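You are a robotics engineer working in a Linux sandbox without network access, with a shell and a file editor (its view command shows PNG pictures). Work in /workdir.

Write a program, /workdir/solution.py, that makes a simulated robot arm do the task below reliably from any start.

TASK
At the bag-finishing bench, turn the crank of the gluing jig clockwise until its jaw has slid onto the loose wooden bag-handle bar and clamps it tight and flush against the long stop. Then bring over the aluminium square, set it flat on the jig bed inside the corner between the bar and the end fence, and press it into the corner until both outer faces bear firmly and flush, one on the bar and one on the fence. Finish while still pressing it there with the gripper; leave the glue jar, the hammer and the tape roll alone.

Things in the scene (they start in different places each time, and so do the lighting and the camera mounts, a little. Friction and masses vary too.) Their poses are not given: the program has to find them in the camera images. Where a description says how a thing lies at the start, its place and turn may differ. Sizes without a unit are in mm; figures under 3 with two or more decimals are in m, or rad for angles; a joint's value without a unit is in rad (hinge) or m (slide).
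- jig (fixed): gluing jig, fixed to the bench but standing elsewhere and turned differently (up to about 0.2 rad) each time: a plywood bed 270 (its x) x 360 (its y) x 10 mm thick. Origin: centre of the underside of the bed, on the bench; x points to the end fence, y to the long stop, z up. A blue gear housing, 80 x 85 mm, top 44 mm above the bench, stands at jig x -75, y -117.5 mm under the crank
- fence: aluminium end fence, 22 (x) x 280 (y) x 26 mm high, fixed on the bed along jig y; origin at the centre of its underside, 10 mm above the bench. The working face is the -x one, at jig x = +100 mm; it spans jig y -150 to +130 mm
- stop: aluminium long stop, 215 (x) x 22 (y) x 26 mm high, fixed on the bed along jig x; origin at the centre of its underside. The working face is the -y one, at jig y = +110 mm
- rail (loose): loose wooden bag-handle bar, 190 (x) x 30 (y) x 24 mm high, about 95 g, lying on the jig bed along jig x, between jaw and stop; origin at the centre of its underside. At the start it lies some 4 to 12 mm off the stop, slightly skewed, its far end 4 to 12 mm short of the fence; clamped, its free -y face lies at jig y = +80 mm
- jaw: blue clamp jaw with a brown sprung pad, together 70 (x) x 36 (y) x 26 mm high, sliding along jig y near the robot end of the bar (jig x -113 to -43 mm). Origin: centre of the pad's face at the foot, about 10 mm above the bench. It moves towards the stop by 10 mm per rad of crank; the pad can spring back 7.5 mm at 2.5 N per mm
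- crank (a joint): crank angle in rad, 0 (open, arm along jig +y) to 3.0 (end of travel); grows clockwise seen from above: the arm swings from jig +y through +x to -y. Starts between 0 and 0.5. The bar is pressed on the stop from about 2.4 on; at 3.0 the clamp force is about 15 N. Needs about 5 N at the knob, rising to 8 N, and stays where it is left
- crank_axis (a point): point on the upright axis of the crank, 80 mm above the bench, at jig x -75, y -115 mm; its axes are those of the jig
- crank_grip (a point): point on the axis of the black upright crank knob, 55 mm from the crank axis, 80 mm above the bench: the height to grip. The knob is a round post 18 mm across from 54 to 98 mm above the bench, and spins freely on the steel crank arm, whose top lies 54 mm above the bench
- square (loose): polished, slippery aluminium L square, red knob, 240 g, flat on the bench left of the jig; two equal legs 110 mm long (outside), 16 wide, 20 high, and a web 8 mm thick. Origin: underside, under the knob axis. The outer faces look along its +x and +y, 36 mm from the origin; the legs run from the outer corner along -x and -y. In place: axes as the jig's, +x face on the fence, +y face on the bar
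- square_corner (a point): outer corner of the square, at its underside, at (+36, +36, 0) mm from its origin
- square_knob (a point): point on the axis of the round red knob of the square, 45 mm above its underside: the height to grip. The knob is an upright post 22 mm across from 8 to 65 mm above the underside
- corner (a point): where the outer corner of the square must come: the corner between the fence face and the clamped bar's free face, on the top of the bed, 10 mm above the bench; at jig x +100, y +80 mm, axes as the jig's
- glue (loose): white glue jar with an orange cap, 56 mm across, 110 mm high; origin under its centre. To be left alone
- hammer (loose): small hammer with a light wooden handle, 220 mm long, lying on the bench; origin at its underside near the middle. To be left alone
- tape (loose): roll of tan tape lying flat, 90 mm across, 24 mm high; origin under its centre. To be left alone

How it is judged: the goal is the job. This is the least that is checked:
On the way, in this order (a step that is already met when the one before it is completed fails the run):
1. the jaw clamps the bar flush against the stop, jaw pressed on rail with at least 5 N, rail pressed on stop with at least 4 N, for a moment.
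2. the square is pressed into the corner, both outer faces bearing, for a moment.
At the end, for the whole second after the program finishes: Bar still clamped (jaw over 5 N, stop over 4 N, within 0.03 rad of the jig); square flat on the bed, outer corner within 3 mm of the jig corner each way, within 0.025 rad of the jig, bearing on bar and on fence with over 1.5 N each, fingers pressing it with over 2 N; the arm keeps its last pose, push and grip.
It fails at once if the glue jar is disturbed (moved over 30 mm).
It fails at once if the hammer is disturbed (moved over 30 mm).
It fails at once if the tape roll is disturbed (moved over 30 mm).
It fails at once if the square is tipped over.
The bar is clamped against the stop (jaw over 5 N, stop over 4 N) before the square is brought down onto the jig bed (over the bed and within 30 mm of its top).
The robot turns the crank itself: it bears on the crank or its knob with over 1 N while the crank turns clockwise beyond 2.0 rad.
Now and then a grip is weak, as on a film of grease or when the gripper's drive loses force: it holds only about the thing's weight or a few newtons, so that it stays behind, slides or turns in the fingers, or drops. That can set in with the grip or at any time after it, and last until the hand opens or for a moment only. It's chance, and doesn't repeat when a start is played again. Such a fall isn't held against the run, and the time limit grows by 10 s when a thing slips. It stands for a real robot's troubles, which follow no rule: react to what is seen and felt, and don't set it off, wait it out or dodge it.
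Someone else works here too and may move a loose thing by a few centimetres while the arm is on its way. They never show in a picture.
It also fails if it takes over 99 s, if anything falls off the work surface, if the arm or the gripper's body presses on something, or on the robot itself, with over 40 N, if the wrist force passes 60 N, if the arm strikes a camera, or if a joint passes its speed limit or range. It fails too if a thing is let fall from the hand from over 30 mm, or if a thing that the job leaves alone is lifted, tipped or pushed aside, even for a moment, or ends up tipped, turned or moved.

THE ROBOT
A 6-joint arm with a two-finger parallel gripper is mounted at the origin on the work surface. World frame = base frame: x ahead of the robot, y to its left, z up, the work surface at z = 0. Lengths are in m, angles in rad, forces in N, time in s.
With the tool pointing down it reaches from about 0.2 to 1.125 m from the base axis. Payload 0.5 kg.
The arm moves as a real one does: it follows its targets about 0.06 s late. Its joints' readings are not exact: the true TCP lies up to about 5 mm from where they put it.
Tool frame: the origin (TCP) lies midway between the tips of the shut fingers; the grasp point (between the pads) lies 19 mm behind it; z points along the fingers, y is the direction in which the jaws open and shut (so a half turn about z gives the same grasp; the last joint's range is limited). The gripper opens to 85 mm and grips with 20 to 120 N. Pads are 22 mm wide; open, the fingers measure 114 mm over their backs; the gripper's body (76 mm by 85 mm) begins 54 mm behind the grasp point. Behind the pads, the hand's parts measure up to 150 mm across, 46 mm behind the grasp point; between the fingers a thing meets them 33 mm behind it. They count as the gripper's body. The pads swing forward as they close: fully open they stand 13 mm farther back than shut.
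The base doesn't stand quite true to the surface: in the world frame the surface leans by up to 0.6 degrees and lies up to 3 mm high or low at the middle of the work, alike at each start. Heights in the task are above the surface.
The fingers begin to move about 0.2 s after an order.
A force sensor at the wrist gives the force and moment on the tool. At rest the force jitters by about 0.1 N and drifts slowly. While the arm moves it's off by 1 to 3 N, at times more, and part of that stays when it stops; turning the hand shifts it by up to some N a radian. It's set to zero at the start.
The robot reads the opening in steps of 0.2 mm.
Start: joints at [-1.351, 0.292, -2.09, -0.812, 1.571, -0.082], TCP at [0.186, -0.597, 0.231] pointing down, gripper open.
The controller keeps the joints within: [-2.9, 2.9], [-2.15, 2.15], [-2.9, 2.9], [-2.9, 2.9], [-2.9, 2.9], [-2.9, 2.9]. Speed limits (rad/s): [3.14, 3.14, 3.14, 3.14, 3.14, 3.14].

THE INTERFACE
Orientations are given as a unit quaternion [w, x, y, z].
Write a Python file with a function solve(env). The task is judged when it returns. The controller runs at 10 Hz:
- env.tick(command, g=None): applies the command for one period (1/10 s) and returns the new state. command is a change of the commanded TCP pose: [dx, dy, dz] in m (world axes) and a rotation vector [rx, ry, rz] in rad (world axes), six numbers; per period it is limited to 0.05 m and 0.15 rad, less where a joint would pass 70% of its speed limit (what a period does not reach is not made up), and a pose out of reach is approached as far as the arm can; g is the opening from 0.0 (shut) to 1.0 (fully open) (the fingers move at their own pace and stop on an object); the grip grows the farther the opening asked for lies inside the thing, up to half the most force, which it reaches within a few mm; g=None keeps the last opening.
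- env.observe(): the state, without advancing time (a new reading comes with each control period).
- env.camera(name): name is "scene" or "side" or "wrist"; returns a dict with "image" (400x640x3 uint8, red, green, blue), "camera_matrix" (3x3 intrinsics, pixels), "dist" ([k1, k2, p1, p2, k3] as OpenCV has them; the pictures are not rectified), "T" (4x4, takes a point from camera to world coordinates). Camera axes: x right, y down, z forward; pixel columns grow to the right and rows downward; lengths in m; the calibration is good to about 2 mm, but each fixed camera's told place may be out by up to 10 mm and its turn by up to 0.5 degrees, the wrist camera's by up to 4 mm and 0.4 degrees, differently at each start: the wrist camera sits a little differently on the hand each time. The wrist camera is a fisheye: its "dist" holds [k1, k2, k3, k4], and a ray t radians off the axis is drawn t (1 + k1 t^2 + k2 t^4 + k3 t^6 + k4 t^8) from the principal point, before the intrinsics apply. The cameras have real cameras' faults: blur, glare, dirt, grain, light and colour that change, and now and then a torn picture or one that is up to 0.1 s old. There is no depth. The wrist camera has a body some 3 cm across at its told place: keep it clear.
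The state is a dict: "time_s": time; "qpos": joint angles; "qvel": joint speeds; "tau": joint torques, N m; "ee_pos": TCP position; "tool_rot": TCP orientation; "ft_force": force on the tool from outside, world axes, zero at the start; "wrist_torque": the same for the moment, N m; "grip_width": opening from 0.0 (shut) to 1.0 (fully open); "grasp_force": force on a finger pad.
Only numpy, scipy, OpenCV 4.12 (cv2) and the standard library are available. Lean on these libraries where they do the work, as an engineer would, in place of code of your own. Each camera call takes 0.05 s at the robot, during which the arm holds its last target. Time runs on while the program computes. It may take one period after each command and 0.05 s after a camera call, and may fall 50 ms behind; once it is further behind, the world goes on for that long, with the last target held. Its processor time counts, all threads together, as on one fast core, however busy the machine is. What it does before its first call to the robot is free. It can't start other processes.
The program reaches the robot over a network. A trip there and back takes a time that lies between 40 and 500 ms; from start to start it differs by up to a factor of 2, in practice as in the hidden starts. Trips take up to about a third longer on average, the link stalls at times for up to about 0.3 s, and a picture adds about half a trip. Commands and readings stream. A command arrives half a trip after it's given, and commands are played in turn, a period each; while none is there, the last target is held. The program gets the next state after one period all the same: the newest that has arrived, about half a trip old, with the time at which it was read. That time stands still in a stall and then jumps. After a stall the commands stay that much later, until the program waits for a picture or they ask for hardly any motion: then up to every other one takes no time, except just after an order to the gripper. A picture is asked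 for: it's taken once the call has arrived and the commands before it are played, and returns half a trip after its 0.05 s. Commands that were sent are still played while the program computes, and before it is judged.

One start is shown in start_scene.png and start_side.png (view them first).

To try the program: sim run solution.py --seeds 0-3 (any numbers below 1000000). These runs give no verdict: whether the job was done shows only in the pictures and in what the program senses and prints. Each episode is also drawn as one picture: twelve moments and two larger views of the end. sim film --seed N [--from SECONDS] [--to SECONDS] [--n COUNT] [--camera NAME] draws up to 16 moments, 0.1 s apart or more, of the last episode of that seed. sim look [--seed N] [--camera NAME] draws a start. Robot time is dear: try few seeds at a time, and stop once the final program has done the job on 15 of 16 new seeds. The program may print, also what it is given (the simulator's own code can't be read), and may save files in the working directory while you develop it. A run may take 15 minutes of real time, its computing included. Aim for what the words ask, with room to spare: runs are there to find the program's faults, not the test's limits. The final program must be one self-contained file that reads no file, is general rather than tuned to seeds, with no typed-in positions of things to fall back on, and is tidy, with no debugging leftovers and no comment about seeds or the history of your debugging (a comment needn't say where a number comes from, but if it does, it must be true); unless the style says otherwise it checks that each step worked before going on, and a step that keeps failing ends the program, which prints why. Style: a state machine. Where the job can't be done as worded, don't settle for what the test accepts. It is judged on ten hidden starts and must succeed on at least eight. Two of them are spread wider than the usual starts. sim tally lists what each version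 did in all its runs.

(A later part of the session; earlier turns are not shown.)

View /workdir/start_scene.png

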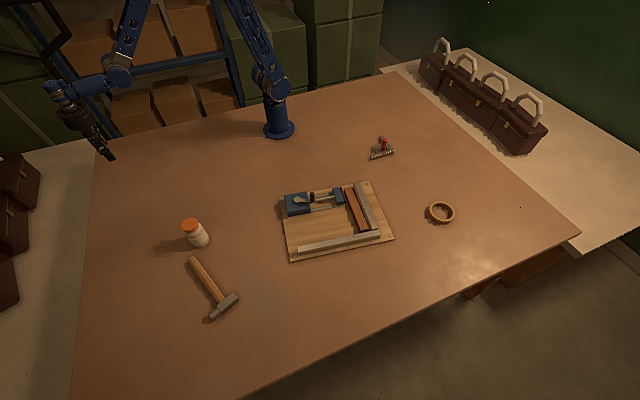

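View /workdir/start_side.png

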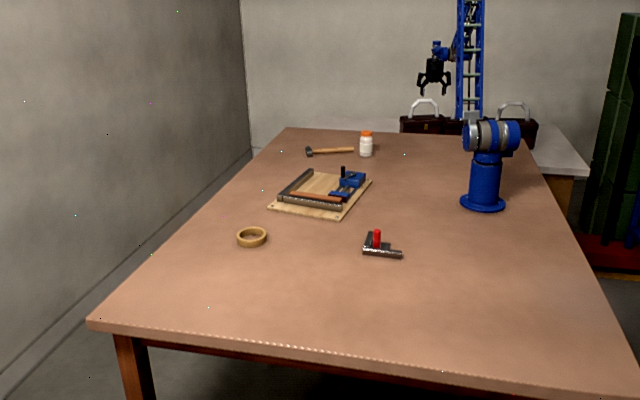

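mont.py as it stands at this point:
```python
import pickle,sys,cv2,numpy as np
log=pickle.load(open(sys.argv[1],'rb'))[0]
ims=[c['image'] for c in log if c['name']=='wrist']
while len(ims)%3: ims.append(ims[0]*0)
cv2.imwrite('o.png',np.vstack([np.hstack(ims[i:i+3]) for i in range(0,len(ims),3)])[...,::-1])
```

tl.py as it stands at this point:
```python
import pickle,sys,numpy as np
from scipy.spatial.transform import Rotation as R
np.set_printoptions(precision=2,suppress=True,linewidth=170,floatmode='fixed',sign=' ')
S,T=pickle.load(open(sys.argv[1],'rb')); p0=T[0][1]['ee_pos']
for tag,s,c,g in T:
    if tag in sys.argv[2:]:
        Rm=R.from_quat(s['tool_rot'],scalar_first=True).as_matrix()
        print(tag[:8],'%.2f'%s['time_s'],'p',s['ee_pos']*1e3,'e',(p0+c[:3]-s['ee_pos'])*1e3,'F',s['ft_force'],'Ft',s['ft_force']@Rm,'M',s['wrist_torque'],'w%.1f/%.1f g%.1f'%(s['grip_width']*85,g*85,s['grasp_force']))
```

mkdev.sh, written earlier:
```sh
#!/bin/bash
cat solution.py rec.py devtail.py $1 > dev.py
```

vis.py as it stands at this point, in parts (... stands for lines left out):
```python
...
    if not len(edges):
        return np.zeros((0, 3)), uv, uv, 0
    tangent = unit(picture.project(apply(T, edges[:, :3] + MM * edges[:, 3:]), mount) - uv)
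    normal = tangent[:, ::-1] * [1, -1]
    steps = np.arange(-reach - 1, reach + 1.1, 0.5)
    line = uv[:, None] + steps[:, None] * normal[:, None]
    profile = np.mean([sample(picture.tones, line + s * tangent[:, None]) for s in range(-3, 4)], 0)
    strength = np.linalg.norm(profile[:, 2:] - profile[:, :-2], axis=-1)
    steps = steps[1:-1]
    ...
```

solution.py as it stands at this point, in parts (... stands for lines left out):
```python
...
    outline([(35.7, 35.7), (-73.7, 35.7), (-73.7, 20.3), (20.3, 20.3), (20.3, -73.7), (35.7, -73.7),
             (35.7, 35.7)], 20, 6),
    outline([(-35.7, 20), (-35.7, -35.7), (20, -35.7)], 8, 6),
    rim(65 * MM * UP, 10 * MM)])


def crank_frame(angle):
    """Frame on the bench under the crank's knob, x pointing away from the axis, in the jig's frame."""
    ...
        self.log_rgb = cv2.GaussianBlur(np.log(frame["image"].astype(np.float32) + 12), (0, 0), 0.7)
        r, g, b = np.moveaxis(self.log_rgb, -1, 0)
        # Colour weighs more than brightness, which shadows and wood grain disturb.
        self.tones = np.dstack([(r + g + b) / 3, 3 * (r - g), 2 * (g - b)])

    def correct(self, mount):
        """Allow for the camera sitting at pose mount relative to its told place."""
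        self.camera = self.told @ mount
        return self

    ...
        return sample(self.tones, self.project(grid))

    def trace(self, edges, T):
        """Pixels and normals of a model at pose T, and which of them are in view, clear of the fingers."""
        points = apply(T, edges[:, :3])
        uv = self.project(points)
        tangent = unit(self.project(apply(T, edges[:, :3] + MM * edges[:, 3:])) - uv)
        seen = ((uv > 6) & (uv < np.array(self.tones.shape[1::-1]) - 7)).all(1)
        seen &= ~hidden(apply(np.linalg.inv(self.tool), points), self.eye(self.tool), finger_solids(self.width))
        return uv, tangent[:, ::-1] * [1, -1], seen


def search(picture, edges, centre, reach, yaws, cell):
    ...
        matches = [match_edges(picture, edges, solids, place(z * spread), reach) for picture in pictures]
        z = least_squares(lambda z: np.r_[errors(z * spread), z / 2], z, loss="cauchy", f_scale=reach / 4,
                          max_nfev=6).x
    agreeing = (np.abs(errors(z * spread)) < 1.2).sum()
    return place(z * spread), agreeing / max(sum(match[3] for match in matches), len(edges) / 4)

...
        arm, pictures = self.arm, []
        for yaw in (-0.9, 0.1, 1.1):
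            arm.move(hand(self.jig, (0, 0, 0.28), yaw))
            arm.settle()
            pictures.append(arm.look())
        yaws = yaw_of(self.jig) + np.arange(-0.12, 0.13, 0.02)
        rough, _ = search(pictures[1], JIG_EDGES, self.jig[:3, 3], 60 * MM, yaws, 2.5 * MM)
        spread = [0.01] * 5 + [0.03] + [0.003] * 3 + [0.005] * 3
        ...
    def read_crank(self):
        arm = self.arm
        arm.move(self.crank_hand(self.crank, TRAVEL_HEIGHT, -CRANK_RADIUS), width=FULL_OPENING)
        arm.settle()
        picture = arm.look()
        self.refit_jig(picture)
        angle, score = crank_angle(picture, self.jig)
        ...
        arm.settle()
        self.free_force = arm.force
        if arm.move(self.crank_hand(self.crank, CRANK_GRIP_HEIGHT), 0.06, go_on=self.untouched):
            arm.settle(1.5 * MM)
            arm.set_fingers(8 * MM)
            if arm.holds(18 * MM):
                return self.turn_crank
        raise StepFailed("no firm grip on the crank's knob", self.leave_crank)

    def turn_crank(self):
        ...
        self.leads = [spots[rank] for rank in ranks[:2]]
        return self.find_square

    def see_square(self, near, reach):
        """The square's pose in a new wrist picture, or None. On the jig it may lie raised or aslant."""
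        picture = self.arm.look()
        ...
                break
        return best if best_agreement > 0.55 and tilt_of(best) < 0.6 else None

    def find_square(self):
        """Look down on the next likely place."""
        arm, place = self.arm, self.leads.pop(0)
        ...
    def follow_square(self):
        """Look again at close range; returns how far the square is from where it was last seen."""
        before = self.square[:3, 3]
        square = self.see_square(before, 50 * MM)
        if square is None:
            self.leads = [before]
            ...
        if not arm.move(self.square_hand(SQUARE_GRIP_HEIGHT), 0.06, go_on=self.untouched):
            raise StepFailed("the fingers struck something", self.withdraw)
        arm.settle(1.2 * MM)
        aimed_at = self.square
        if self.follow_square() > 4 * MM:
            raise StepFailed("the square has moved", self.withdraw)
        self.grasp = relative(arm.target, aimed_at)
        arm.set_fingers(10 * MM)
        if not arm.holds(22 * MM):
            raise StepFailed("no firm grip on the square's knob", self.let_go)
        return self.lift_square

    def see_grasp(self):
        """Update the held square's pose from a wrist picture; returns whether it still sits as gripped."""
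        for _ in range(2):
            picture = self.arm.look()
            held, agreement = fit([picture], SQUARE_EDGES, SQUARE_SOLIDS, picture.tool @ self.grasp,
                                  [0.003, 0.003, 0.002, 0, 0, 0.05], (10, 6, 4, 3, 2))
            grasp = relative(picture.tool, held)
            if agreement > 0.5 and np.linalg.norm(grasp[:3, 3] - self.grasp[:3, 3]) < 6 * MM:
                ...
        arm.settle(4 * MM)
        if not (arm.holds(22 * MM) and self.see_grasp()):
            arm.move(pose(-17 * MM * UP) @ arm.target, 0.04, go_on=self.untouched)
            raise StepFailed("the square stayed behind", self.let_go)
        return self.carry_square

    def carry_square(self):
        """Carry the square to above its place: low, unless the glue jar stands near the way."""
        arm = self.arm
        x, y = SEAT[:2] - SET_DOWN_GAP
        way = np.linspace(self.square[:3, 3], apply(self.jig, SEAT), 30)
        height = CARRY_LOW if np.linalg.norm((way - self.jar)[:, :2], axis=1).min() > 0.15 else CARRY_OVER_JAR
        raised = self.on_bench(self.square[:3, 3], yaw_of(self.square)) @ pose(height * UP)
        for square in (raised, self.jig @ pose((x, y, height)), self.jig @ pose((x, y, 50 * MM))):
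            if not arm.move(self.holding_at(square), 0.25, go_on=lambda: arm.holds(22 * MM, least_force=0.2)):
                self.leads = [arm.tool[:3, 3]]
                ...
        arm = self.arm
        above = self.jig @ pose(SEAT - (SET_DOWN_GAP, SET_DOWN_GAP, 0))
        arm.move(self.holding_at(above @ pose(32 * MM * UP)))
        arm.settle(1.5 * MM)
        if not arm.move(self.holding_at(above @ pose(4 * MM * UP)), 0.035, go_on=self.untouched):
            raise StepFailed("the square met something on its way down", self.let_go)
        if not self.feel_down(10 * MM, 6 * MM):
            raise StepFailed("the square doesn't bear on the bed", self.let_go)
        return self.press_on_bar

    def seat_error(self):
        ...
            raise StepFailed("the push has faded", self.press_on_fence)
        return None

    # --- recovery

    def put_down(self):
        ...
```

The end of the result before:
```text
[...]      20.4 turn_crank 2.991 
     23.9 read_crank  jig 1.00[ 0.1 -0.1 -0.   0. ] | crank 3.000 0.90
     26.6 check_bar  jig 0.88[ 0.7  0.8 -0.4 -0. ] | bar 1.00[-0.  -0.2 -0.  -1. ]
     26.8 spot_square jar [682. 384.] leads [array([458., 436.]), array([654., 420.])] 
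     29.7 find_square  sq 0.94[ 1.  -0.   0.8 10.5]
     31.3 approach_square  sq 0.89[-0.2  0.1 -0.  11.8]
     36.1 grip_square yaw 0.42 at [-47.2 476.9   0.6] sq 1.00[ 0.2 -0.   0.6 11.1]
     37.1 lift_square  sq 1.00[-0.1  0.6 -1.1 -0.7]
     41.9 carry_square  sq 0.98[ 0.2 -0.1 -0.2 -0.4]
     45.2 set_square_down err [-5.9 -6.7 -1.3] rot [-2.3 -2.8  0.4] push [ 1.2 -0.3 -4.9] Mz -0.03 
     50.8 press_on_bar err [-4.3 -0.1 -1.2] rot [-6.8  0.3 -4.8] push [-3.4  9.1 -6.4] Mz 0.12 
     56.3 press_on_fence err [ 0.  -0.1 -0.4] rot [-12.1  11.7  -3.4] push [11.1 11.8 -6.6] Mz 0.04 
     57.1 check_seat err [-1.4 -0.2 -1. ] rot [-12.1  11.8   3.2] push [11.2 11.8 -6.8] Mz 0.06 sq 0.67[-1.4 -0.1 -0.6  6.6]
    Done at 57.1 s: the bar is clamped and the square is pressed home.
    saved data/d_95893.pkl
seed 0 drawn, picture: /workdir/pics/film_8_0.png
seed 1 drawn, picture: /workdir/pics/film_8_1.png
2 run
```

View /workdir/pics/film_8_0.png

```bash
cd /workdir; python3 mont.py data/d_72624.pkl; python3 tl.py data/d_95893.pkl press_on_bar press_on_fence | awk 'NR%4==0'
```

View /workdir/o.png

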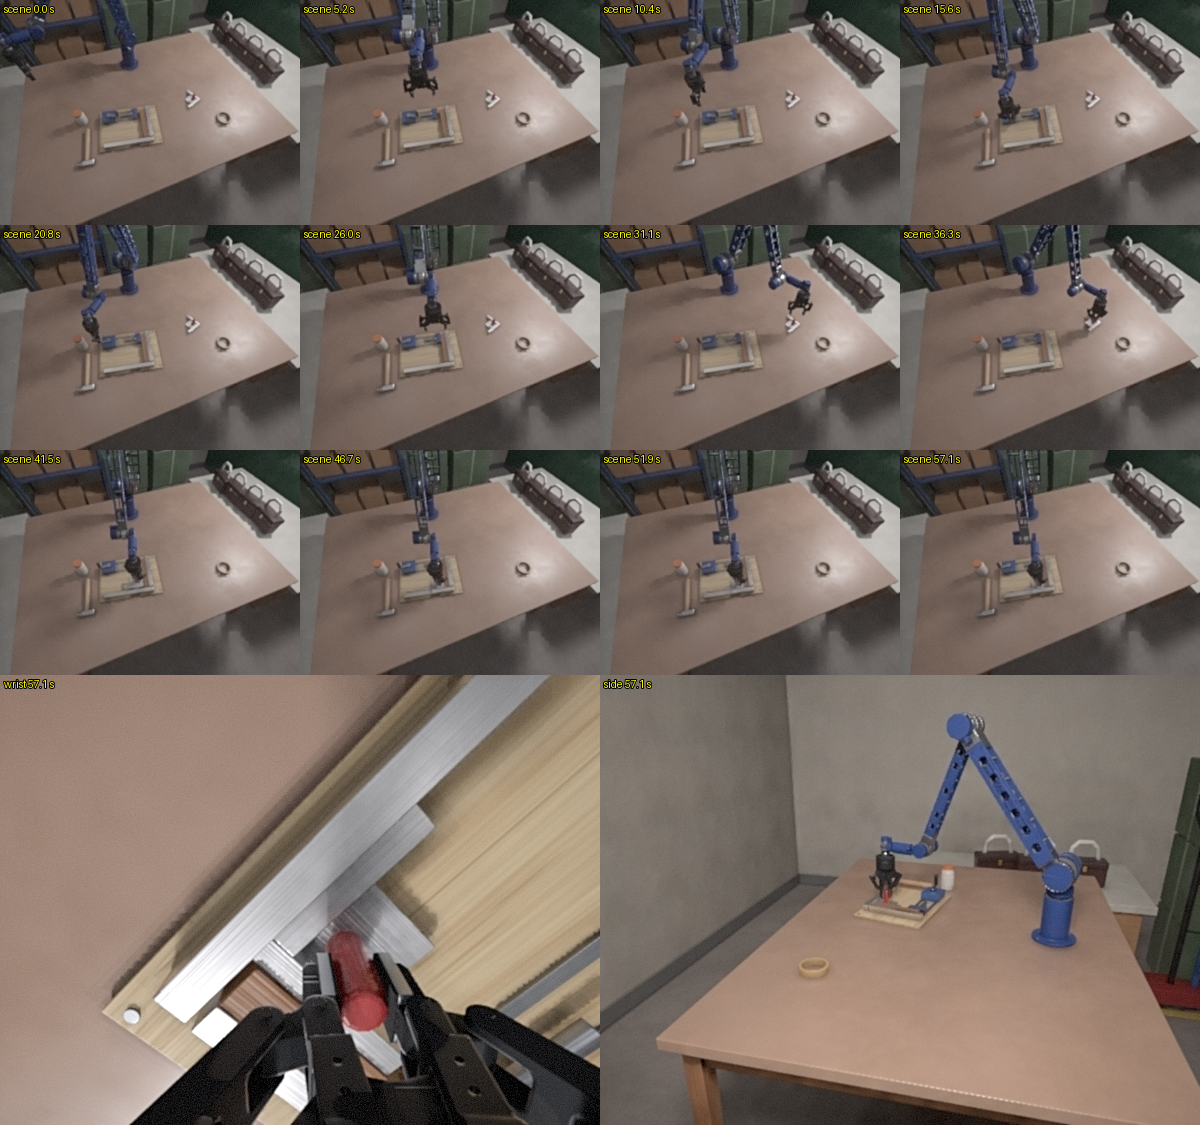

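```text
press_on 45.59 p [ 640.75   20.32   42.31] e [ 1.13  5.88 -1.92] F [-0.55  0.71  5.54] Ft [-0.75 -0.30 -5.55] M [-0.15  0.34  0.06] w20.2/10.0 g59.6
press_on 46.01 p [ 641.23   21.70   42.29] e [ 0.62  6.27 -1.42] F [ 0.52 -1.44  6.10] Ft [ 1.38  0.85 -6.08] M [-0.51  0.13  0.02] w20.2/10.0 g59.7
press_on 46.40 p [ 641.15   23.13   42.27] e [ 0.40  6.43 -0.95] F [ 0.47 -1.27  6.02] Ft [ 1.24  0.73 -5.99] M [-0.50  0.13  0.01] w20.2/10.0 g59.6
press_on 46.79 p [ 641.09   24.67   42.28] e [ 0.16  6.50 -0.50] F [ 0.63 -1.32  5.86] Ft [ 1.40  0.69 -5.84] M [-0.50  0.14  0.02] w20.2/10.0 g59.6
press_on 47.20 p [ 641.00   26.33   42.24] e [-0.04  6.44 -0.04] F [ 0.47 -1.27  5.70] Ft [ 1.23  0.75 -5.68] M [-0.49  0.14  0.03] w20.2/10.0 g59.6
press_on 47.60 p [ 640.97   27.20   42.25] e [-0.28  7.01  0.35] F [ 1.96 -4.06  5.58] Ft [ 4.06  2.18 -5.50] M [-0.87 -0.19  0.15] w20.2/10.0 g59.6
press_on 47.99 p [ 640.98   27.25   42.29] e [-0.43  7.70  0.71] F [ 2.33 -5.57  5.34] Ft [ 5.22  3.21 -5.23] M [-1.05 -0.25  0.17] w20.2/10.0 g59.6
press_on 48.40 p [ 640.96   27.23   42.26] e [-0.49  8.17  1.17] F [ 2.96 -6.32  6.11] Ft [ 6.19  3.46 -5.99] M [-1.18 -0.36  0.17] w20.2/10.0 g59.6
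press_on 48.81 p [ 640.98   27.23   42.31] e [-0.57  8.44  1.62] F [ 3.26 -6.98  6.84] Ft [ 6.83  3.83 -6.69] M [-1.26 -0.44  0.15] w20.2/10.0 g59.7
press_on 49.20 p [ 640.94   27.24   42.26] e [-0.57  8.58  2.32] F [ 1.99 -7.44  9.31] Ft [ 6.10  4.94 -9.18] M [-1.29 -0.26  0.15] w20.2/10.0 g60.0
press_on 49.59 p [ 640.94   27.23   42.26] e [-0.60  8.70  3.18] F [ 1.24 -7.61 11.40] Ft [  5.62   5.51 -11.28] M [-1.29 -0.17  0.17] w20.2/10.0 g60.3
press_on 50.00 p [ 640.91   27.27   42.31] e [-0.60  8.71  3.97] F [ 4.38 -7.48  6.45] Ft [ 8.01  3.61 -6.29] M [-1.34 -0.69  0.14] w20.2/10.0 g59.7
press_on 50.41 p [ 640.87   27.33   42.38] e [-0.56  8.66  4.31] F [ 5.49 -7.34  4.58] Ft [ 8.79  2.87 -4.40] M [-1.38 -0.93  0.13] w20.2/10.0 g59.5
press_on 50.80 p [ 640.72   27.34   42.42] e [-0.41  8.64  4.55] F [ 5.52 -7.37  3.89] Ft [ 8.82  2.89 -3.72] M [-1.42 -0.95  0.13] w20.2/10.0 g59.4
press_on 51.20 p [ 640.69   27.32   42.40] e [ 1.25  9.71  4.57] F [ 1.89 -8.35  7.16] Ft [ 6.47  5.78 -7.02] M [-1.54 -0.38  0.11] w20.2/10.0 g59.8
press_on 51.60 p [ 640.82   27.35   42.41] e [  2.15  10.38   5.07] F [ -2.75 -10.23  11.99] Ft [  3.81  10.02 -11.87] M [-1.78  0.36  0.10] w20.2/10.0 g60.4
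press_on 52.00 p [ 640.88   27.40   42.48] e [  2.96  10.80   5.50] F [ -2.13 -10.69   8.75] Ft [ 4.51 10.04 -8.61] M [-1.94  0.27  0.07] w20.2/10.0 g60.1
press_on 52.40 p [ 641.18   27.48   42.60] e [  3.45  11.07   5.83] F [ -2.54 -11.15   8.50] Ft [ 4.43 10.67 -8.35] M [-2.06  0.41  0.11] w20.2/10.0 g60.0
press_on 52.80 p [ 641.61   27.60   42.65] e [  3.81  11.22   6.17] F [ -2.41 -11.24   7.38] Ft [ 4.57 10.66 -7.22] M [-2.12  0.37  0.10] w20.2/10.0 g59.9
press_on 53.20 p [ 642.13   27.74   42.75] e [  4.11  11.35   6.31] F [ -2.06 -11.33   5.70] Ft [ 4.88 10.52 -5.53] M [-2.20  0.32  0.11] w20.2/10.0 g59.7
press_on 53.60 p [ 642.63   27.83   42.87] e [  4.47  11.48   6.27] F [ -1.58 -11.37   3.72] Ft [ 5.26 10.27 -3.54] M [-2.28  0.26  0.11] w20.2/10.0 g59.5
press_on 53.99 p [ 643.16   28.00   42.98] e [  4.86  11.53   6.03] F [ -0.97 -11.32   1.44] Ft [ 5.69  9.86 -1.25] M [-2.34  0.22  0.09] w20.2/10.0 g59.3
press_on 54.41 p [ 643.78   28.17   43.14] e [  5.25  11.58   5.48] F [ -0.26 -11.30  -1.64] Ft [ 6.21  9.41  1.83] M [-2.41  0.11  0.11] w20.2/10.0 g59.0
press_on 54.81 p [ 644.88   28.38   43.60] e [  5.23  11.60   4.35] F [  0.12 -11.18  -2.96] Ft [ 6.44  9.07  3.15] M [-2.42  0.06  0.11] w20.2/10.0 g58.9
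press_on 55.19 p [ 645.08   28.40   43.67] e [  6.01  11.80   3.60] F [ -2.45 -11.37  -1.99] Ft [  4.45  10.71   2.18] M [-2.50  0.52  0.09] w20.2/10.0 g59.0
press_on 55.59 p [ 645.11   28.41   43.64] e [  6.69  12.01   3.01] F [ -4.22 -11.89  -1.48] Ft [  3.30  12.15   1.68] M [-2.58  0.87  0.08] w20.2/10.0 g59.1
press_on 56.01 p [ 645.24   28.37   43.28] e [  7.07  12.20   2.81] F [ -6.44 -12.51   1.68] Ft [ 1.89 13.97 -1.47] M [-2.64  1.35  0.08] w20.2/10.0 g59.5
```

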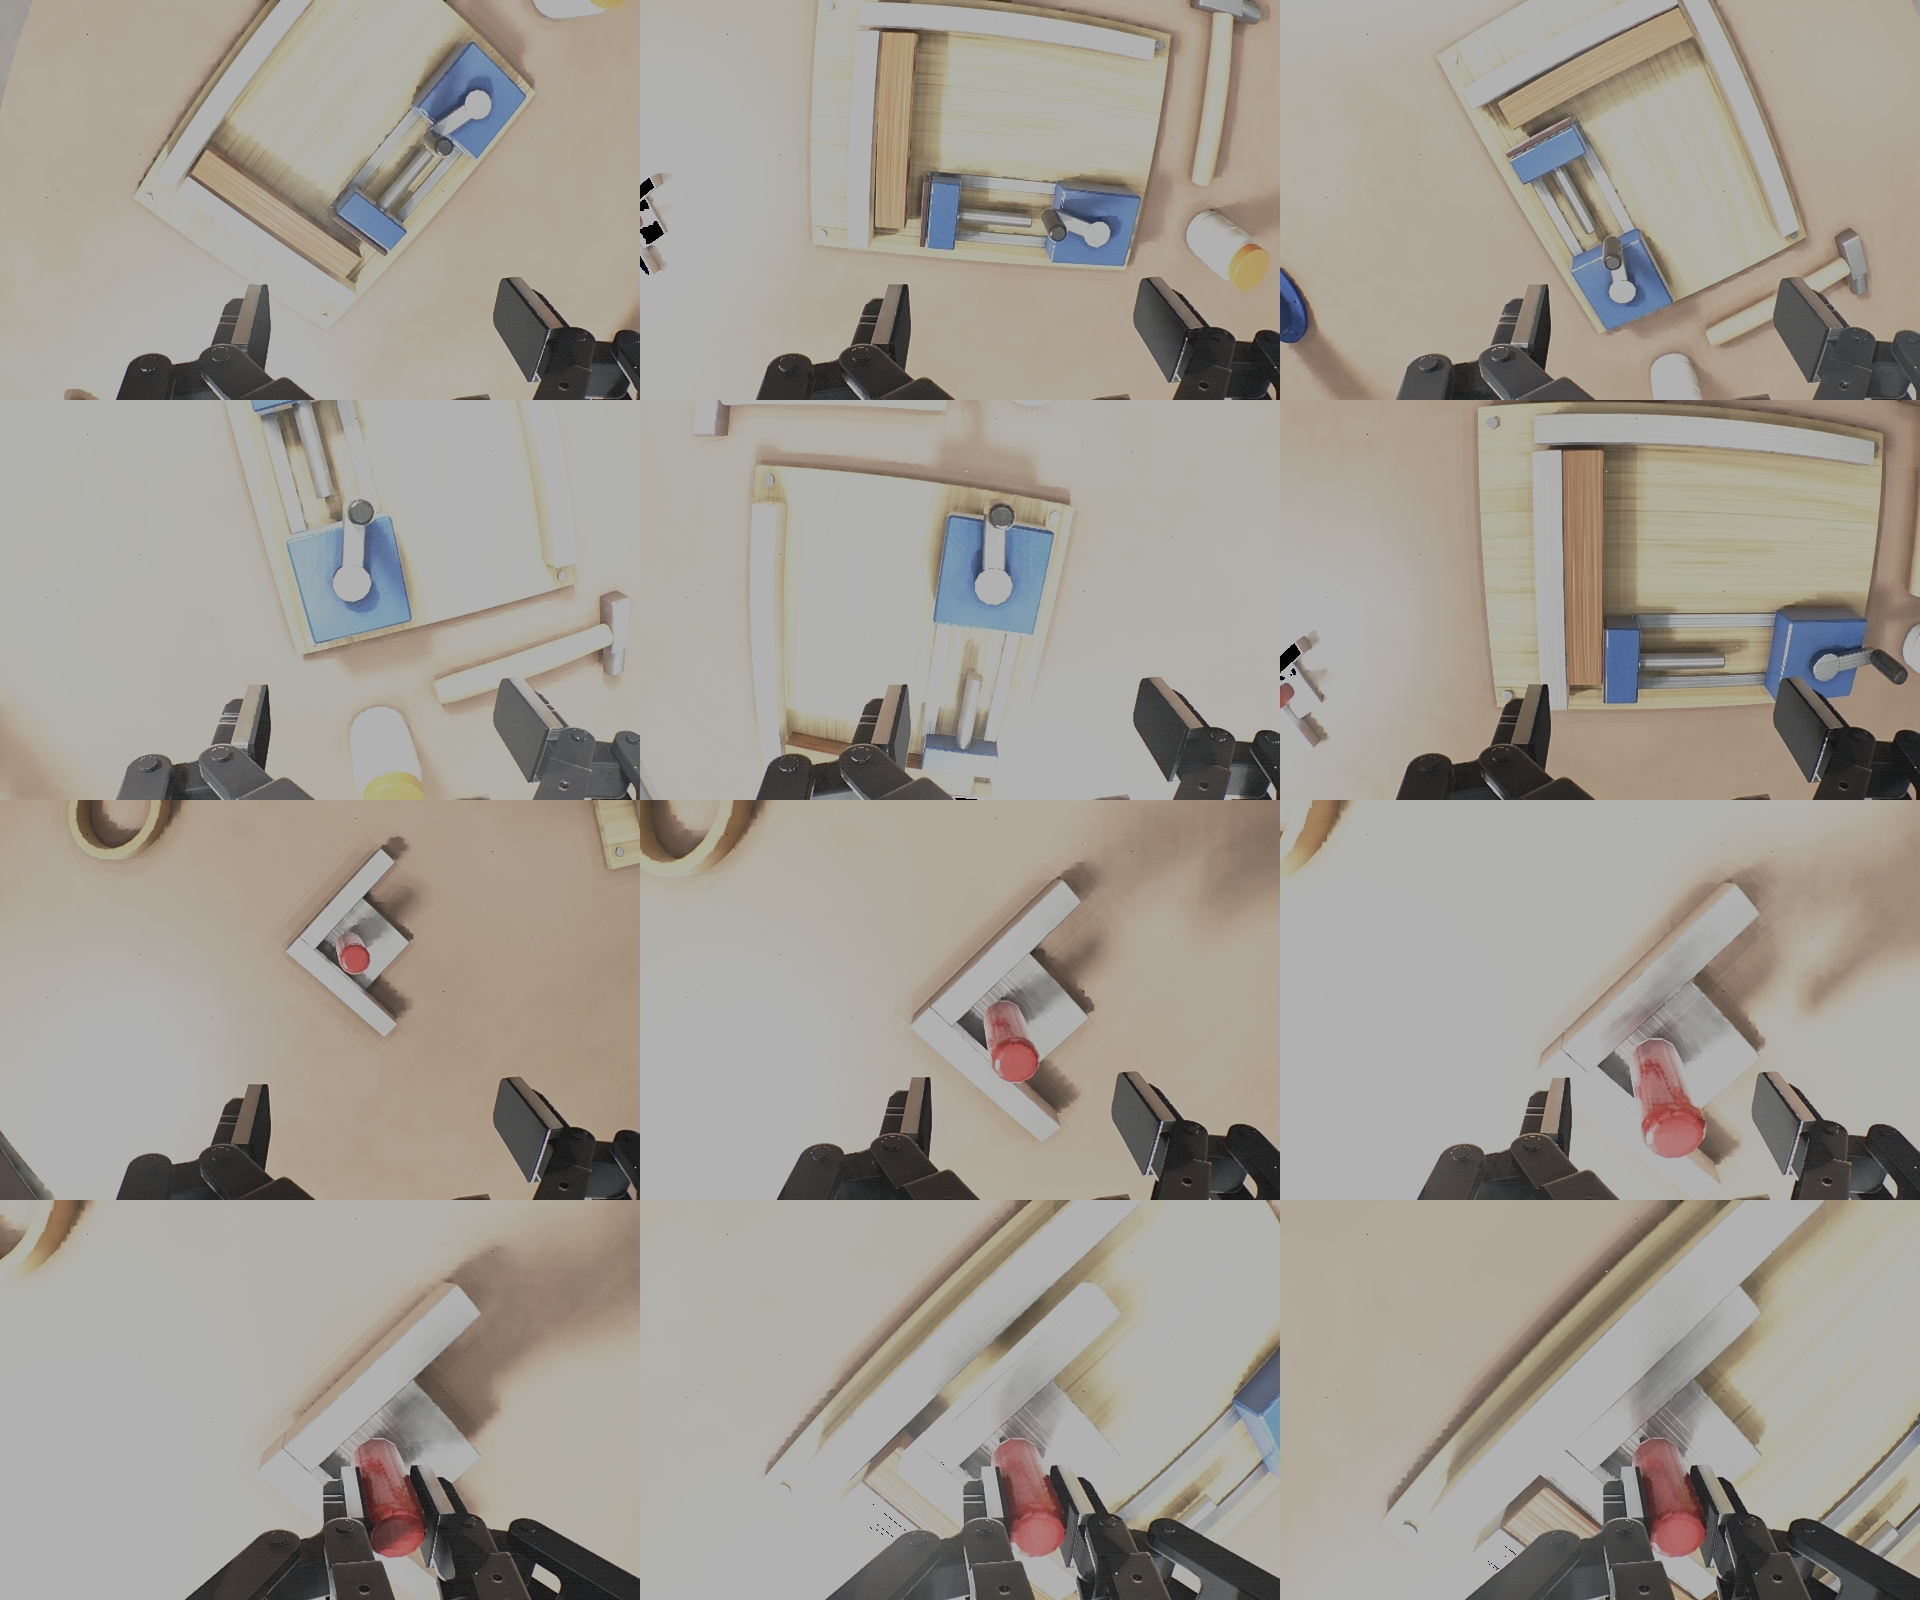

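```bash
cd /workdir; cat > ed1.py <<'E'
s=open('solution.py').read()
def rep(a,b):
    global s
    assert s.count(a)==1,(s.count(a),a)
    s=s.replace(a,b)
def between(a,b,new):
    global s
    i=s.index(a); j=s.index(b,i); s=s[:i]+new+s[j:]
rep('''2 * (g - b)])

''','''2 * (g - b)])
        darkest = self.log_rgb.min(-1)
        self.glare = (darkest > np.percentile(self.log_rgb[::4, ::4], 99.5) - 0.04).astype(np.float32)

''')
rep('''        """Pixels and normals of a model at pose T, and which of them are in view, clear of the fingers."""''',
'''        """Pixels and normals of a model at pose T, and which are in view, clear of fingers and glare."""''')
rep('''        return uv, tangent[:, ::-1] * [1, -1], seen
''','''        normal = tangent[:, ::-1] * [1, -1]
        seen &= sample(self.glare, np.stack([uv + 3 * normal, uv - 3 * normal])).min(0) < 0.5
        return uv, normal, seen
''')
rep("spread)) < 1.2).sum()","spread)) < 1.5).sum()")
rep('''    rim(65 * MM * UP, 10 * MM)])
''','''    rim(65 * MM * UP, 10 * MM)])
SQUARE_INNER_EDGES = SQUARE_EDGES[SQUARE_EDGES[:, :2].max(1) < 35 * MM]    # clear of the fence and the bar
''')
between("    def see_square(","    def find_square(",'''    def see_square(self, near, reach, last=None):
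        """The square's pose in a new wrist picture, or None. On the jig it may lie raised or aslant."""
        picture = self.arm.look()
        on_jig = (np.abs(apply(np.linalg.inv(self.jig), near)[:2]) < JIG_SOLIDS[0][1, :2] + 0.09).all()
        floor, yaws = self.on_bench(near)[:3, 3], np.arange(-np.pi, np.pi, 0.05)
        levels = [(*search(picture, SQUARE_EDGES, floor + z * UP, reach, yaws, 2 * MM), z)
                  for z in ((0, 0.01, 0.022, 0.035) if on_jig else (0,))]
        rough, _, z = max(levels, key=lambda level: level[1])
        level = self.on_bench(rough[:3, 3], yaw_of(rough)) @ pose(z * UP)
        tries = [] if last is None else [(last, [0.002, 0.002, 0.0003, 0, 0, 0.01], (6, 4, 3, 2))]
        tries.append((level, [0.005, 0.005, 0.003 if on_jig else 0.001, 0, 0, 0.05], (8, 5, 3, 2)))
        if on_jig:
            tries += [(level @ pose(rotvec=(a, b, 0)), [0.01, 0.01, 0.015, 0.15, 0.15, 0.1], (16, 12, 8, 5, 3, 2))
                      for a, b in product((0, -0.25, 0.25), repeat=2)]
        best, best_agreement = None, 0.0
        for guess, spread, reaches in tries:
            square, agreement = fit([picture], SQUARE_EDGES, SQUARE_SOLIDS, guess, spread, reaches)
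            if agreement > best_agreement + 0.05 and tilt_of(square) < 0.6:
                best, best_agreement = square, agreement
            if best_agreement > 0.8:
                break
        return best if best_agreement > 0.55 else None

''')
rep("self.see_square(before, 50 * MM)","self.see_square(before, 50 * MM, self.square)")
rep('''        self.grasp = relative(arm.target, aimed_at)
''','''        self.grasp = relative(arm.tool, self.square)
        self.grasp[1, 3] = 0.0          # the closing jaws centre the knob
        self.free_force, self.free_moment = arm.force, arm.moment
''')
rep("        aimed_at = self.square\n","")
rep('''self.let_go)
        return self.lift_square

    def see_grasp(self):''','''self.let_go)
        error = self.seat_error()
        in_corner = (np.abs(error[:3, 3]) < (15 * MM, 15 * MM, 5 * MM)).all() and np.linalg.norm(rotvec_of(error)) < 0.1
        return self.press_square if in_corner else self.lift_square

    def see_grasp(self, edges=SQUARE_EDGES):''')
rep('''fit([picture], SQUARE_EDGES, SQUARE_SOLIDS, picture.tool @ self.grasp,
                                  [0.003, 0.003, 0.002, 0, 0, 0.05], (10, 6, 4, 3, 2))''','''fit([picture], edges, SQUARE_SOLIDS, picture.tool @ self.grasp,
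                                  [0.002, 0.002, 0.001, 0, 0, 0.03], (8, 5, 3, 2))''')
rep("(raised, self.jig @ pose((x, y, height)), self.jig @ pose((x, y, 50 * MM)))","(raised, self.jig @ pose((x, y, height)))")
rep('''        arm.settle()
        self.free_force, self.free_moment = arm.force, arm.moment
        self.leads''','''        arm.settle(5 * MM)
        self.leads''')
rep('''        arm.settle(1.5 * MM)
        if not arm.move(self.holding_at(above''','''        arm.settle(1.5 * MM)
        if not (arm.holds(22 * MM) and self.see_grasp()):
            raise StepFailed("the square is loose in the fingers", self.put_down)
        self.free_force, self.free_moment = arm.force, arm.moment
        if not arm.move(self.holding_at(above''')
rep("return self.press_on_bar","return self.press_square")
between("    def bear(","    # --- recovery",'''    def press_square(self):
        """Slide the square along the bed up to the corner."""
        arm = self.arm
        height = relative(self.jig, arm.target @ self.grasp)[2, 3]
        arm.move(self.holding_at(self.jig @ pose((SEAT[0], SEAT[1] + 2 * MM, height))), 0.02)
        return self.build_push

    def build_push(self):
        """Move the hand until it pushes as wanted and stands still.

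        The hand turns with the moment about the knob, which lays the faces flush, and leans against
        the wrist's flexing, which would tip the square.
        """
        arm, places = self.arm, deque(maxlen=4)
        gains = np.array([0.03, 0.06, 0.025]) * MM      # per N and period; the arm is softest sideways
        for _ in range(100):
            seat = self.seat_error()
            if not arm.holds(22 * MM) or (seat[:3, 3] * (1, 1, -1)).max() > 6 * MM:
                raise StepFailed("the square's knob slipped in the fingers", self.let_go)
            if not arm.fresh:
                arm.step(arm.target)
                continue
            error, lean = PRESS - self.push(), rotvec_of(seat)[:2]
            moment = (arm.moment - self.free_moment) @ self.jig[:3, 2]
            places.append(arm.state["ee_pos"])
            still = len(places) == places.maxlen and np.ptp(places, axis=0).max() < 0.2 * MM
            if still and np.abs(error).max() < 1.5 and abs(moment) < 0.3 and np.abs(lean).max() < 0.004:
                return self.check_seat
            turn = np.r_[-0.1 * lean, 0.006 * (moment - np.clip(moment, -0.12, 0.12))]
            target = pose(rotvec=self.jig[:3, :3] @ np.clip(turn, -0.002, 0.002)) @ arm.target
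            target[:3, 3] = arm.target[:3, 3] + self.jig[:3, :3] @ (gains * error)
            arm.step(target)
        raise StepFailed("the pressing force doesn't settle", self.let_go)

    def check_seat(self):
        """The square must be seen in the corner, and the push must last while the arm holds still."""
        arm = self.arm
        seen = self.see_grasp(SQUARE_INNER_EDGES)
        error = self.seat_error()
        if not seen or np.abs(error[:2, 3]).max() > 3 * MM or abs(yaw_of(error)) > 0.025:
            raise StepFailed("the square is not seen flush in the corner", self.let_go)
        arm.wait(0.6)
        if not arm.holds(22 * MM) or np.abs(self.push() - PRESS).max() > 3.5:
            raise StepFailed("the push has faded", self.build_push)
        return None

''')
open('solution.py','w').write(s)
E
python3 ed1.py; sed -i 's/press_on_bar/press_square/g; s/press_on_fence/build_push/g; s/len(SQUARE_EDGES):.sq./&,len(SQUARE_INNER_EDGES):"sqi"/' devtail.py; ./mkdev.sh; sim run dev.py --seeds 0,4,5,6 2>&1 || true
```

```text
seed 0: ran (78.34 s, 1.59 s of it while the program computed)
  peaks (forces smoothed over 0.04 s; joint_speed as a share of its limit): {'wrist_N': 36.16, 'joint_speed': 0.33}
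  printed:
     8.0 measure_jig  jig 0.93[ 3.6 -0.5  4.1  5.5]
     10.0 read_crank  jig 0.99[-0.4 -1.  -0.  -0. ] | crank 0.275 0.71
     20.2 turn_crank 2.987 
     23.8 read_crank  jig 0.96[-0.1  0.6 -0.   0. ] | crank 3.000 0.82
     26.6 check_bar  jig 0.99[ 0.6  0.5 -0.1 -0. ] | bar 1.00[ 0.   0.6 -0.  -5.8]
     26.9 spot_square jar [ 418. -428.] leads [array([498., 312.]), array([ 390., -136.])] 
     30.0 find_square  sq 0.89[  0.9  -0.6   1.  -19.2]
     31.8 approach_square  sq 0.93[-0.4 -0.2 -1.7  0.9]
     36.7 grip_square yaw 0.34 at [-138.9  448.7   -2. ] sq 0.96[-0.9 -0.2 -1.3  1.6]
     37.7 lift_square  sq 0.95[-0.5 -0.8 -1.5 -5.3]
     42.0 carry_square  sq 1.00[0.9 0.9 3.  5.3]
     45.8 set_square_down err [-5.5 -7.1 -0.9] rot [-1.9 -2.6 -0.7] push [ 1.3 -0.4 -3.7] Mz -0.04 sq 0.92[-0.2 -0.2 -1.  -3.7]
     46.7 press_square err [-1.4 -3.5 -1. ] rot [-5.  -6.1 -1.5] push [  2.5   2.9 -11.7] Mz -0.01 
     56.7 build_push err [-0.1  0.5 -0.8] rot [ 1.2 -2.4 -0.9] push [14.1 12.7 -3.8] Mz -0.06 
    56.7 s, build_push: the pressing force doesn't settle
     60.5 find_square  sq 0.98[ 1.9 -0.   9.2 -4.8]
     62.7 approach_square  sq 0.97[ 0.   0.2  0.  -2.6]
     67.8 grip_square yaw -0.20 at [62.6 44.   7.3] sq 0.85[-1.3  0.1 -1.9  1.6]
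     68.1 press_square err [-1.   0.1 -2.5] rot [-0.3 -0.9 -3. ] push [ 2.5 -0.9 -7. ] Mz -0.01 
     76.0 build_push err [-0.8  0.9 -2.5] rot [ 1.8  3.1 -2.9] push [10.6 12.4 -7.6] Mz -0.01 
     76.9 check_seat err [-0.6 -0.3 -2. ] rot [ 1.8  2.9 -9.6] push [11.1 12.5 -7.1] Mz -0.00 sqi 1.00[ 0.2 -1.1  0.4 -6.8]
    Done at 76.9 s: the bar is clamped and the square is pressed home.
    saved data/d_72624.pkl
seed 4: ran (87.43 s, 2.54 s of it while the program computed)
  peaks (forces smoothed over 0.04 s; joint_speed as a share of its limit): {'wrist_N': 37.25, 'joint_speed': 0.43}
  printed:
     8.6 measure_jig  jig 0.99[-1.  -0.1 -1.6 -7.1]
     10.5 read_crank  jig 0.98[-0.3 -0.9 -0.4  0. ] | crank 0.450 0.81
     20.1 turn_crank 2.987 
     23.5 read_crank  jig 0.99[-0.1  0.3 -0.   0. ] | crank 3.013 0.83
     26.2 check_bar  jig 0.99[ 0.5  0.6  0.1 -0. ] | bar 1.00[ 0.   0.6  0.  -8.1]
     26.4 spot_square jar [ 466. -380.] leads [array([498., 320.]), array([342., 168.])] 
     28.3 find_square  sq 0.99[ 1.1  0.1 -0.5 17. ]
     30.2 approach_square  sq 0.94[ 0.1 -0.1 -0.2  6.4]
     35.4 grip_square yaw -1.93 at [-83.  253.7  -2.5] sq 0.94[-0.1 -1.4 -1.9 -8.5]
     36.4 lift_square  sq 0.94[ 1.4 -0.4 -0.3 -4.6]
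     40.2 carry_square  sq 0.94[-0.7  2.   3.8  9.9]
     43.7 set_square_down err [-5.  -6.8  1.5] rot [ 2.4 -3.9 -0.6] push [ 1.6  0.3 -6.1] Mz 0.02 sq 0.97[ 1.  -0.2  0.3 -2.6]
     44.6 press_square err [-0.5 -2.4  1.5] rot [ 2.8 -7.3 -1.6] push [  1.8   2.2 -12.8] Mz 0.02 
     54.6 build_push err [ 0.9 -0.2  2. ] rot [ 2.4 -1.6  2.1] push [13.6 12.4 -4.9] Mz -0.05 
    54.6 s, build_push: the pressing force doesn't settle
     59.5 find_square  sq 0.97[ -0.1  -0.7  -0.5 -26.2]
     61.5 approach_square  sq 1.00[-0.3  0.3 -0.5  0.2]
     65.0 grip_square yaw -0.17 at [63.2 43.6  8.8] sq 1.00[-0.4  0.1 -0.2 -1.2]
     65.2 press_square err [-0.6 -0.4 -1.1] rot [ 0.3 -0.6 -1.7] push [ 0.1 -1.2 -1.5] Mz 0.00 
     67.0 build_push err [-1.6  0.5 -6. ] rot [-7.1  6.9 -6. ] push [ 9.3  9.5 -3.6] Mz -0.03 
    67.0 s, build_push: the square's knob slipped in the fingers
     70.7 find_square  sq 0.97[  0.2  -0.2  -0.4 -25.9]
     72.8 approach_square  sq 0.99[-0.4  0.3 -0.7  0.3]
     77.9 grip_square yaw -0.17 at [63.2 43.6  8.7] sq 1.00[-0.5  0.  -0.2 -1.2]
     78.2 press_square err [-0.8 -0.4 -1.1] rot [ 0.3 -0.8 -1.3] push [ 2.3  0.5 -5.5] Mz -0.00 
     85.2 build_push err [-0.7 -0.  -1. ] rot [0.3 3.3 1.5] push [10.7 10.9 -7.4] Mz -0.09 
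     86.0 check_seat err [-0.3 -0.4 -0.8] rot [ 0.3  3.1 -4. ] push [11.  11.  -6.6] Mz -0.08 sqi 1.00[ 0.5 -0.4  0.2 -5.6]
    Done at 86.0 s: the bar is clamped and the square is pressed home.
    saved data/d_81737.pkl
seed 5: ran (66.71 s, 1.62 s of it while the program computed)
  peaks (forces smoothed over 0.04 s; joint_speed as a share of its limit): {'wrist_N': 29.82, 'joint_speed': 0.42}
  printed:
     8.3 measure_jig  jig 0.97[-2.2  0.9  1.4  9.3]
     10.2 read_crank  jig 0.99[ 0.2 -0.7 -0.  -0. ] | crank 0.050 0.81
     20.8 turn_crank 2.987 
     24.5 read_crank  jig 1.00[ 0.1 -0.4  0.2 -0. ] | crank 2.950 0.83
     27.2 check_bar  jig 0.99[ 0.4  1.3 -0.2 -0. ] | bar 1.00[ 0.   0.7 -0.  -6.1]
     27.4 spot_square jar [658. 376.] leads [array([562., 256.]), array([346.,  32.])] 
     29.8 find_square  sq 0.99[-1.  -0.1 -0.2 17.5]
     32.0 approach_square  sq 0.93[ 0.6 -0.1 -0.8  1.5]
     36.9 grip_square yaw -2.42 at [-46.2 351.1  -1. ] sq 0.90[ 0.1 -0.3  0.1  1.1]
     38.1 lift_square  sq 1.00[  0.5  -0.2   0.2 -13.2]
     42.7 carry_square  sq 0.97[-0.5  0.2 -1.2 10.8]
     46.3 set_square_down err [-5.3 -6.7  0.9] rot [ 1.7 -3.5 -0.1] push [ 0.9  0.7 -4.5] Mz 0.01 sq 1.00[0.9 0.6 2.7 0.3]
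     47.2 press_square err [-2.3 -2.8 -1.7] rot [ 1.5 -0.3 -3.7] push [ 0.8  1.4 -4.2] Mz 0.03 
     48.5 build_push err [ 4.3  6.2 -1.5] rot [-0.5 -2.3 -0.2] push [ 2.2  6.  -4.6] Mz 0.02 
    48.5 s, build_push: the square's knob slipped in the fingers
     53.1 find_square  sq 0.82[-0.8 -0.2  0.5  2. ]
     55.1 approach_square  sq 0.79[ 0.3 -0.3 -0.  -2.6] | sq 0.78[ 0.1 -0.3  0.4 -1. ] | sq 0.78[-0.1 -0.1  1.6 -2.3] | sq 0.85[-0.6 -0.3  0.8  9.1]
     58.6 grip_square yaw -0.09 at [62.4 43.4  8.7] sq 0.92[-0.5 -0.  -2.  -7.2]
     59.0 press_square err [-0.5 -0.3 -1.2] rot [-14.8 -15.9   0.7] push [  7.6   0.5 -21.6] Mz -0.07 
     64.4 build_push err [-0.7  0.7 -0.8] rot [ 0.1  3.2 -1.4] push [10.8 12.  -7.8] Mz 0.06 
     65.3 check_seat err [ 0.  -0.2 -0.3] rot [ 0.1  3.  -0.6] push [11.3 11.9 -7.3] Mz 0.07 sqi 1.00[ 0.7 -1.   0.4  0.8]
    Done at 65.3 s: the bar is clamped and the square is pressed home.
    saved data/d_01910.pkl
seed 6: ran (75.38 s, 1.54 s of it while the program computed)
  peaks (forces smoothed over 0.04 s; joint_speed as a share of its limit): {'wrist_N': 41.32, 'joint_speed': 0.35}
  printed:
     8.1 measure_jig  jig 0.96[1.3 1.4 4.9 8.1]
     10.0 read_crank  jig 1.00[-0.5 -0.6  0.  -0. ] | crank 0.338 0.75
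     20.4 turn_crank 2.993 
     24.6 read_crank  jig 0.98[-0.  -0.2  0.   0. ] | crank 3.000 0.84
     27.3 check_bar  jig 1.00[ 0.6  0.9 -0.3 -0. ] | bar 1.00[ 0.   0.7 -0.  -2.5]
     27.5 spot_square jar [654. 440.] leads [array([434., 304.]), array([638., 480.])] 
     30.0 find_square  sq 0.98[ -0.6  -2.1   0.2 -11.5]
     33.4 approach_square  sq 0.95[-0.2 -0.1 -1.7 -6.2]
     36.7 grip_square yaw 2.29 at [-130.2  391.9   -0.2] sq 0.96[0.3 0.3 1.3 0.5]
     37.8 lift_square  sq 0.93[ 0.7 -0.3 -0.3  0.6]
     42.3 carry_square  sq 0.95[-1.3  0.2 -1.5  3.8]
     46.3 set_square_down err [-5.6 -7.  -1.5] rot [-2.3 -3.2 -0.1] push [ 1.7 -0.2 -5.7] Mz -0.00 sq 0.95[ 0.6 -0.   0.2  6. ]
     47.2 press_square err [-0.6 -2.7 -1.5] rot [-3.2 -9.2 -4.6] push [  2.    2.4 -12.6] Mz -0.01 
     57.2 build_push err [-0.2  0.2 -1.1] rot [ 0.7 -2.6  7.9] push [14.9 12.2 -4.5] Mz -0.08 
    57.2 s, build_push: the pressing force doesn't settle
     60.8 find_square  sq 1.00[  1.8  -0.3   9.4 -10.4]
     62.8 approach_square  sq 1.00[-0.3  0.  -0.5  0.6]
     67.8 grip_square yaw -0.06 at [63.4 43.5  8.8] sq 0.87[-0.1 -0.1 -0.1 -7.4]
     68.1 press_square err [-0.7 -0.8 -1. ] rot [ 0.2 -1.2 -5.8] push [ 1.6  0.1 -5.9] Mz -0.04 
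     73.1 build_push err [-1.6  1.4 -2.2] rot [ 1.5  1.6 -0.1] push [11.1 12.9 -8.5] Mz -0.08 
     74.0 check_seat err [-0.2 -0.3 -0.5] rot [1.5 1.6 2.4] push [11.1 12.7 -8.5] Mz -0.07 sqi 1.00[ 1.4 -1.7  1.6  2.5]
    Done at 74.0 s: the bar is clamped and the square is pressed home.
    saved data/d_94640.pkl
seed 0 drawn, picture: /workdir/pics/film_12_0.png
seed 4 drawn, picture: /workdir/pics/film_12_4.png
seed 5 drawn, picture: /workdir/pics/film_12_5.png
seed 6 drawn, picture: /workdir/pics/film_12_6.png
4 run
```

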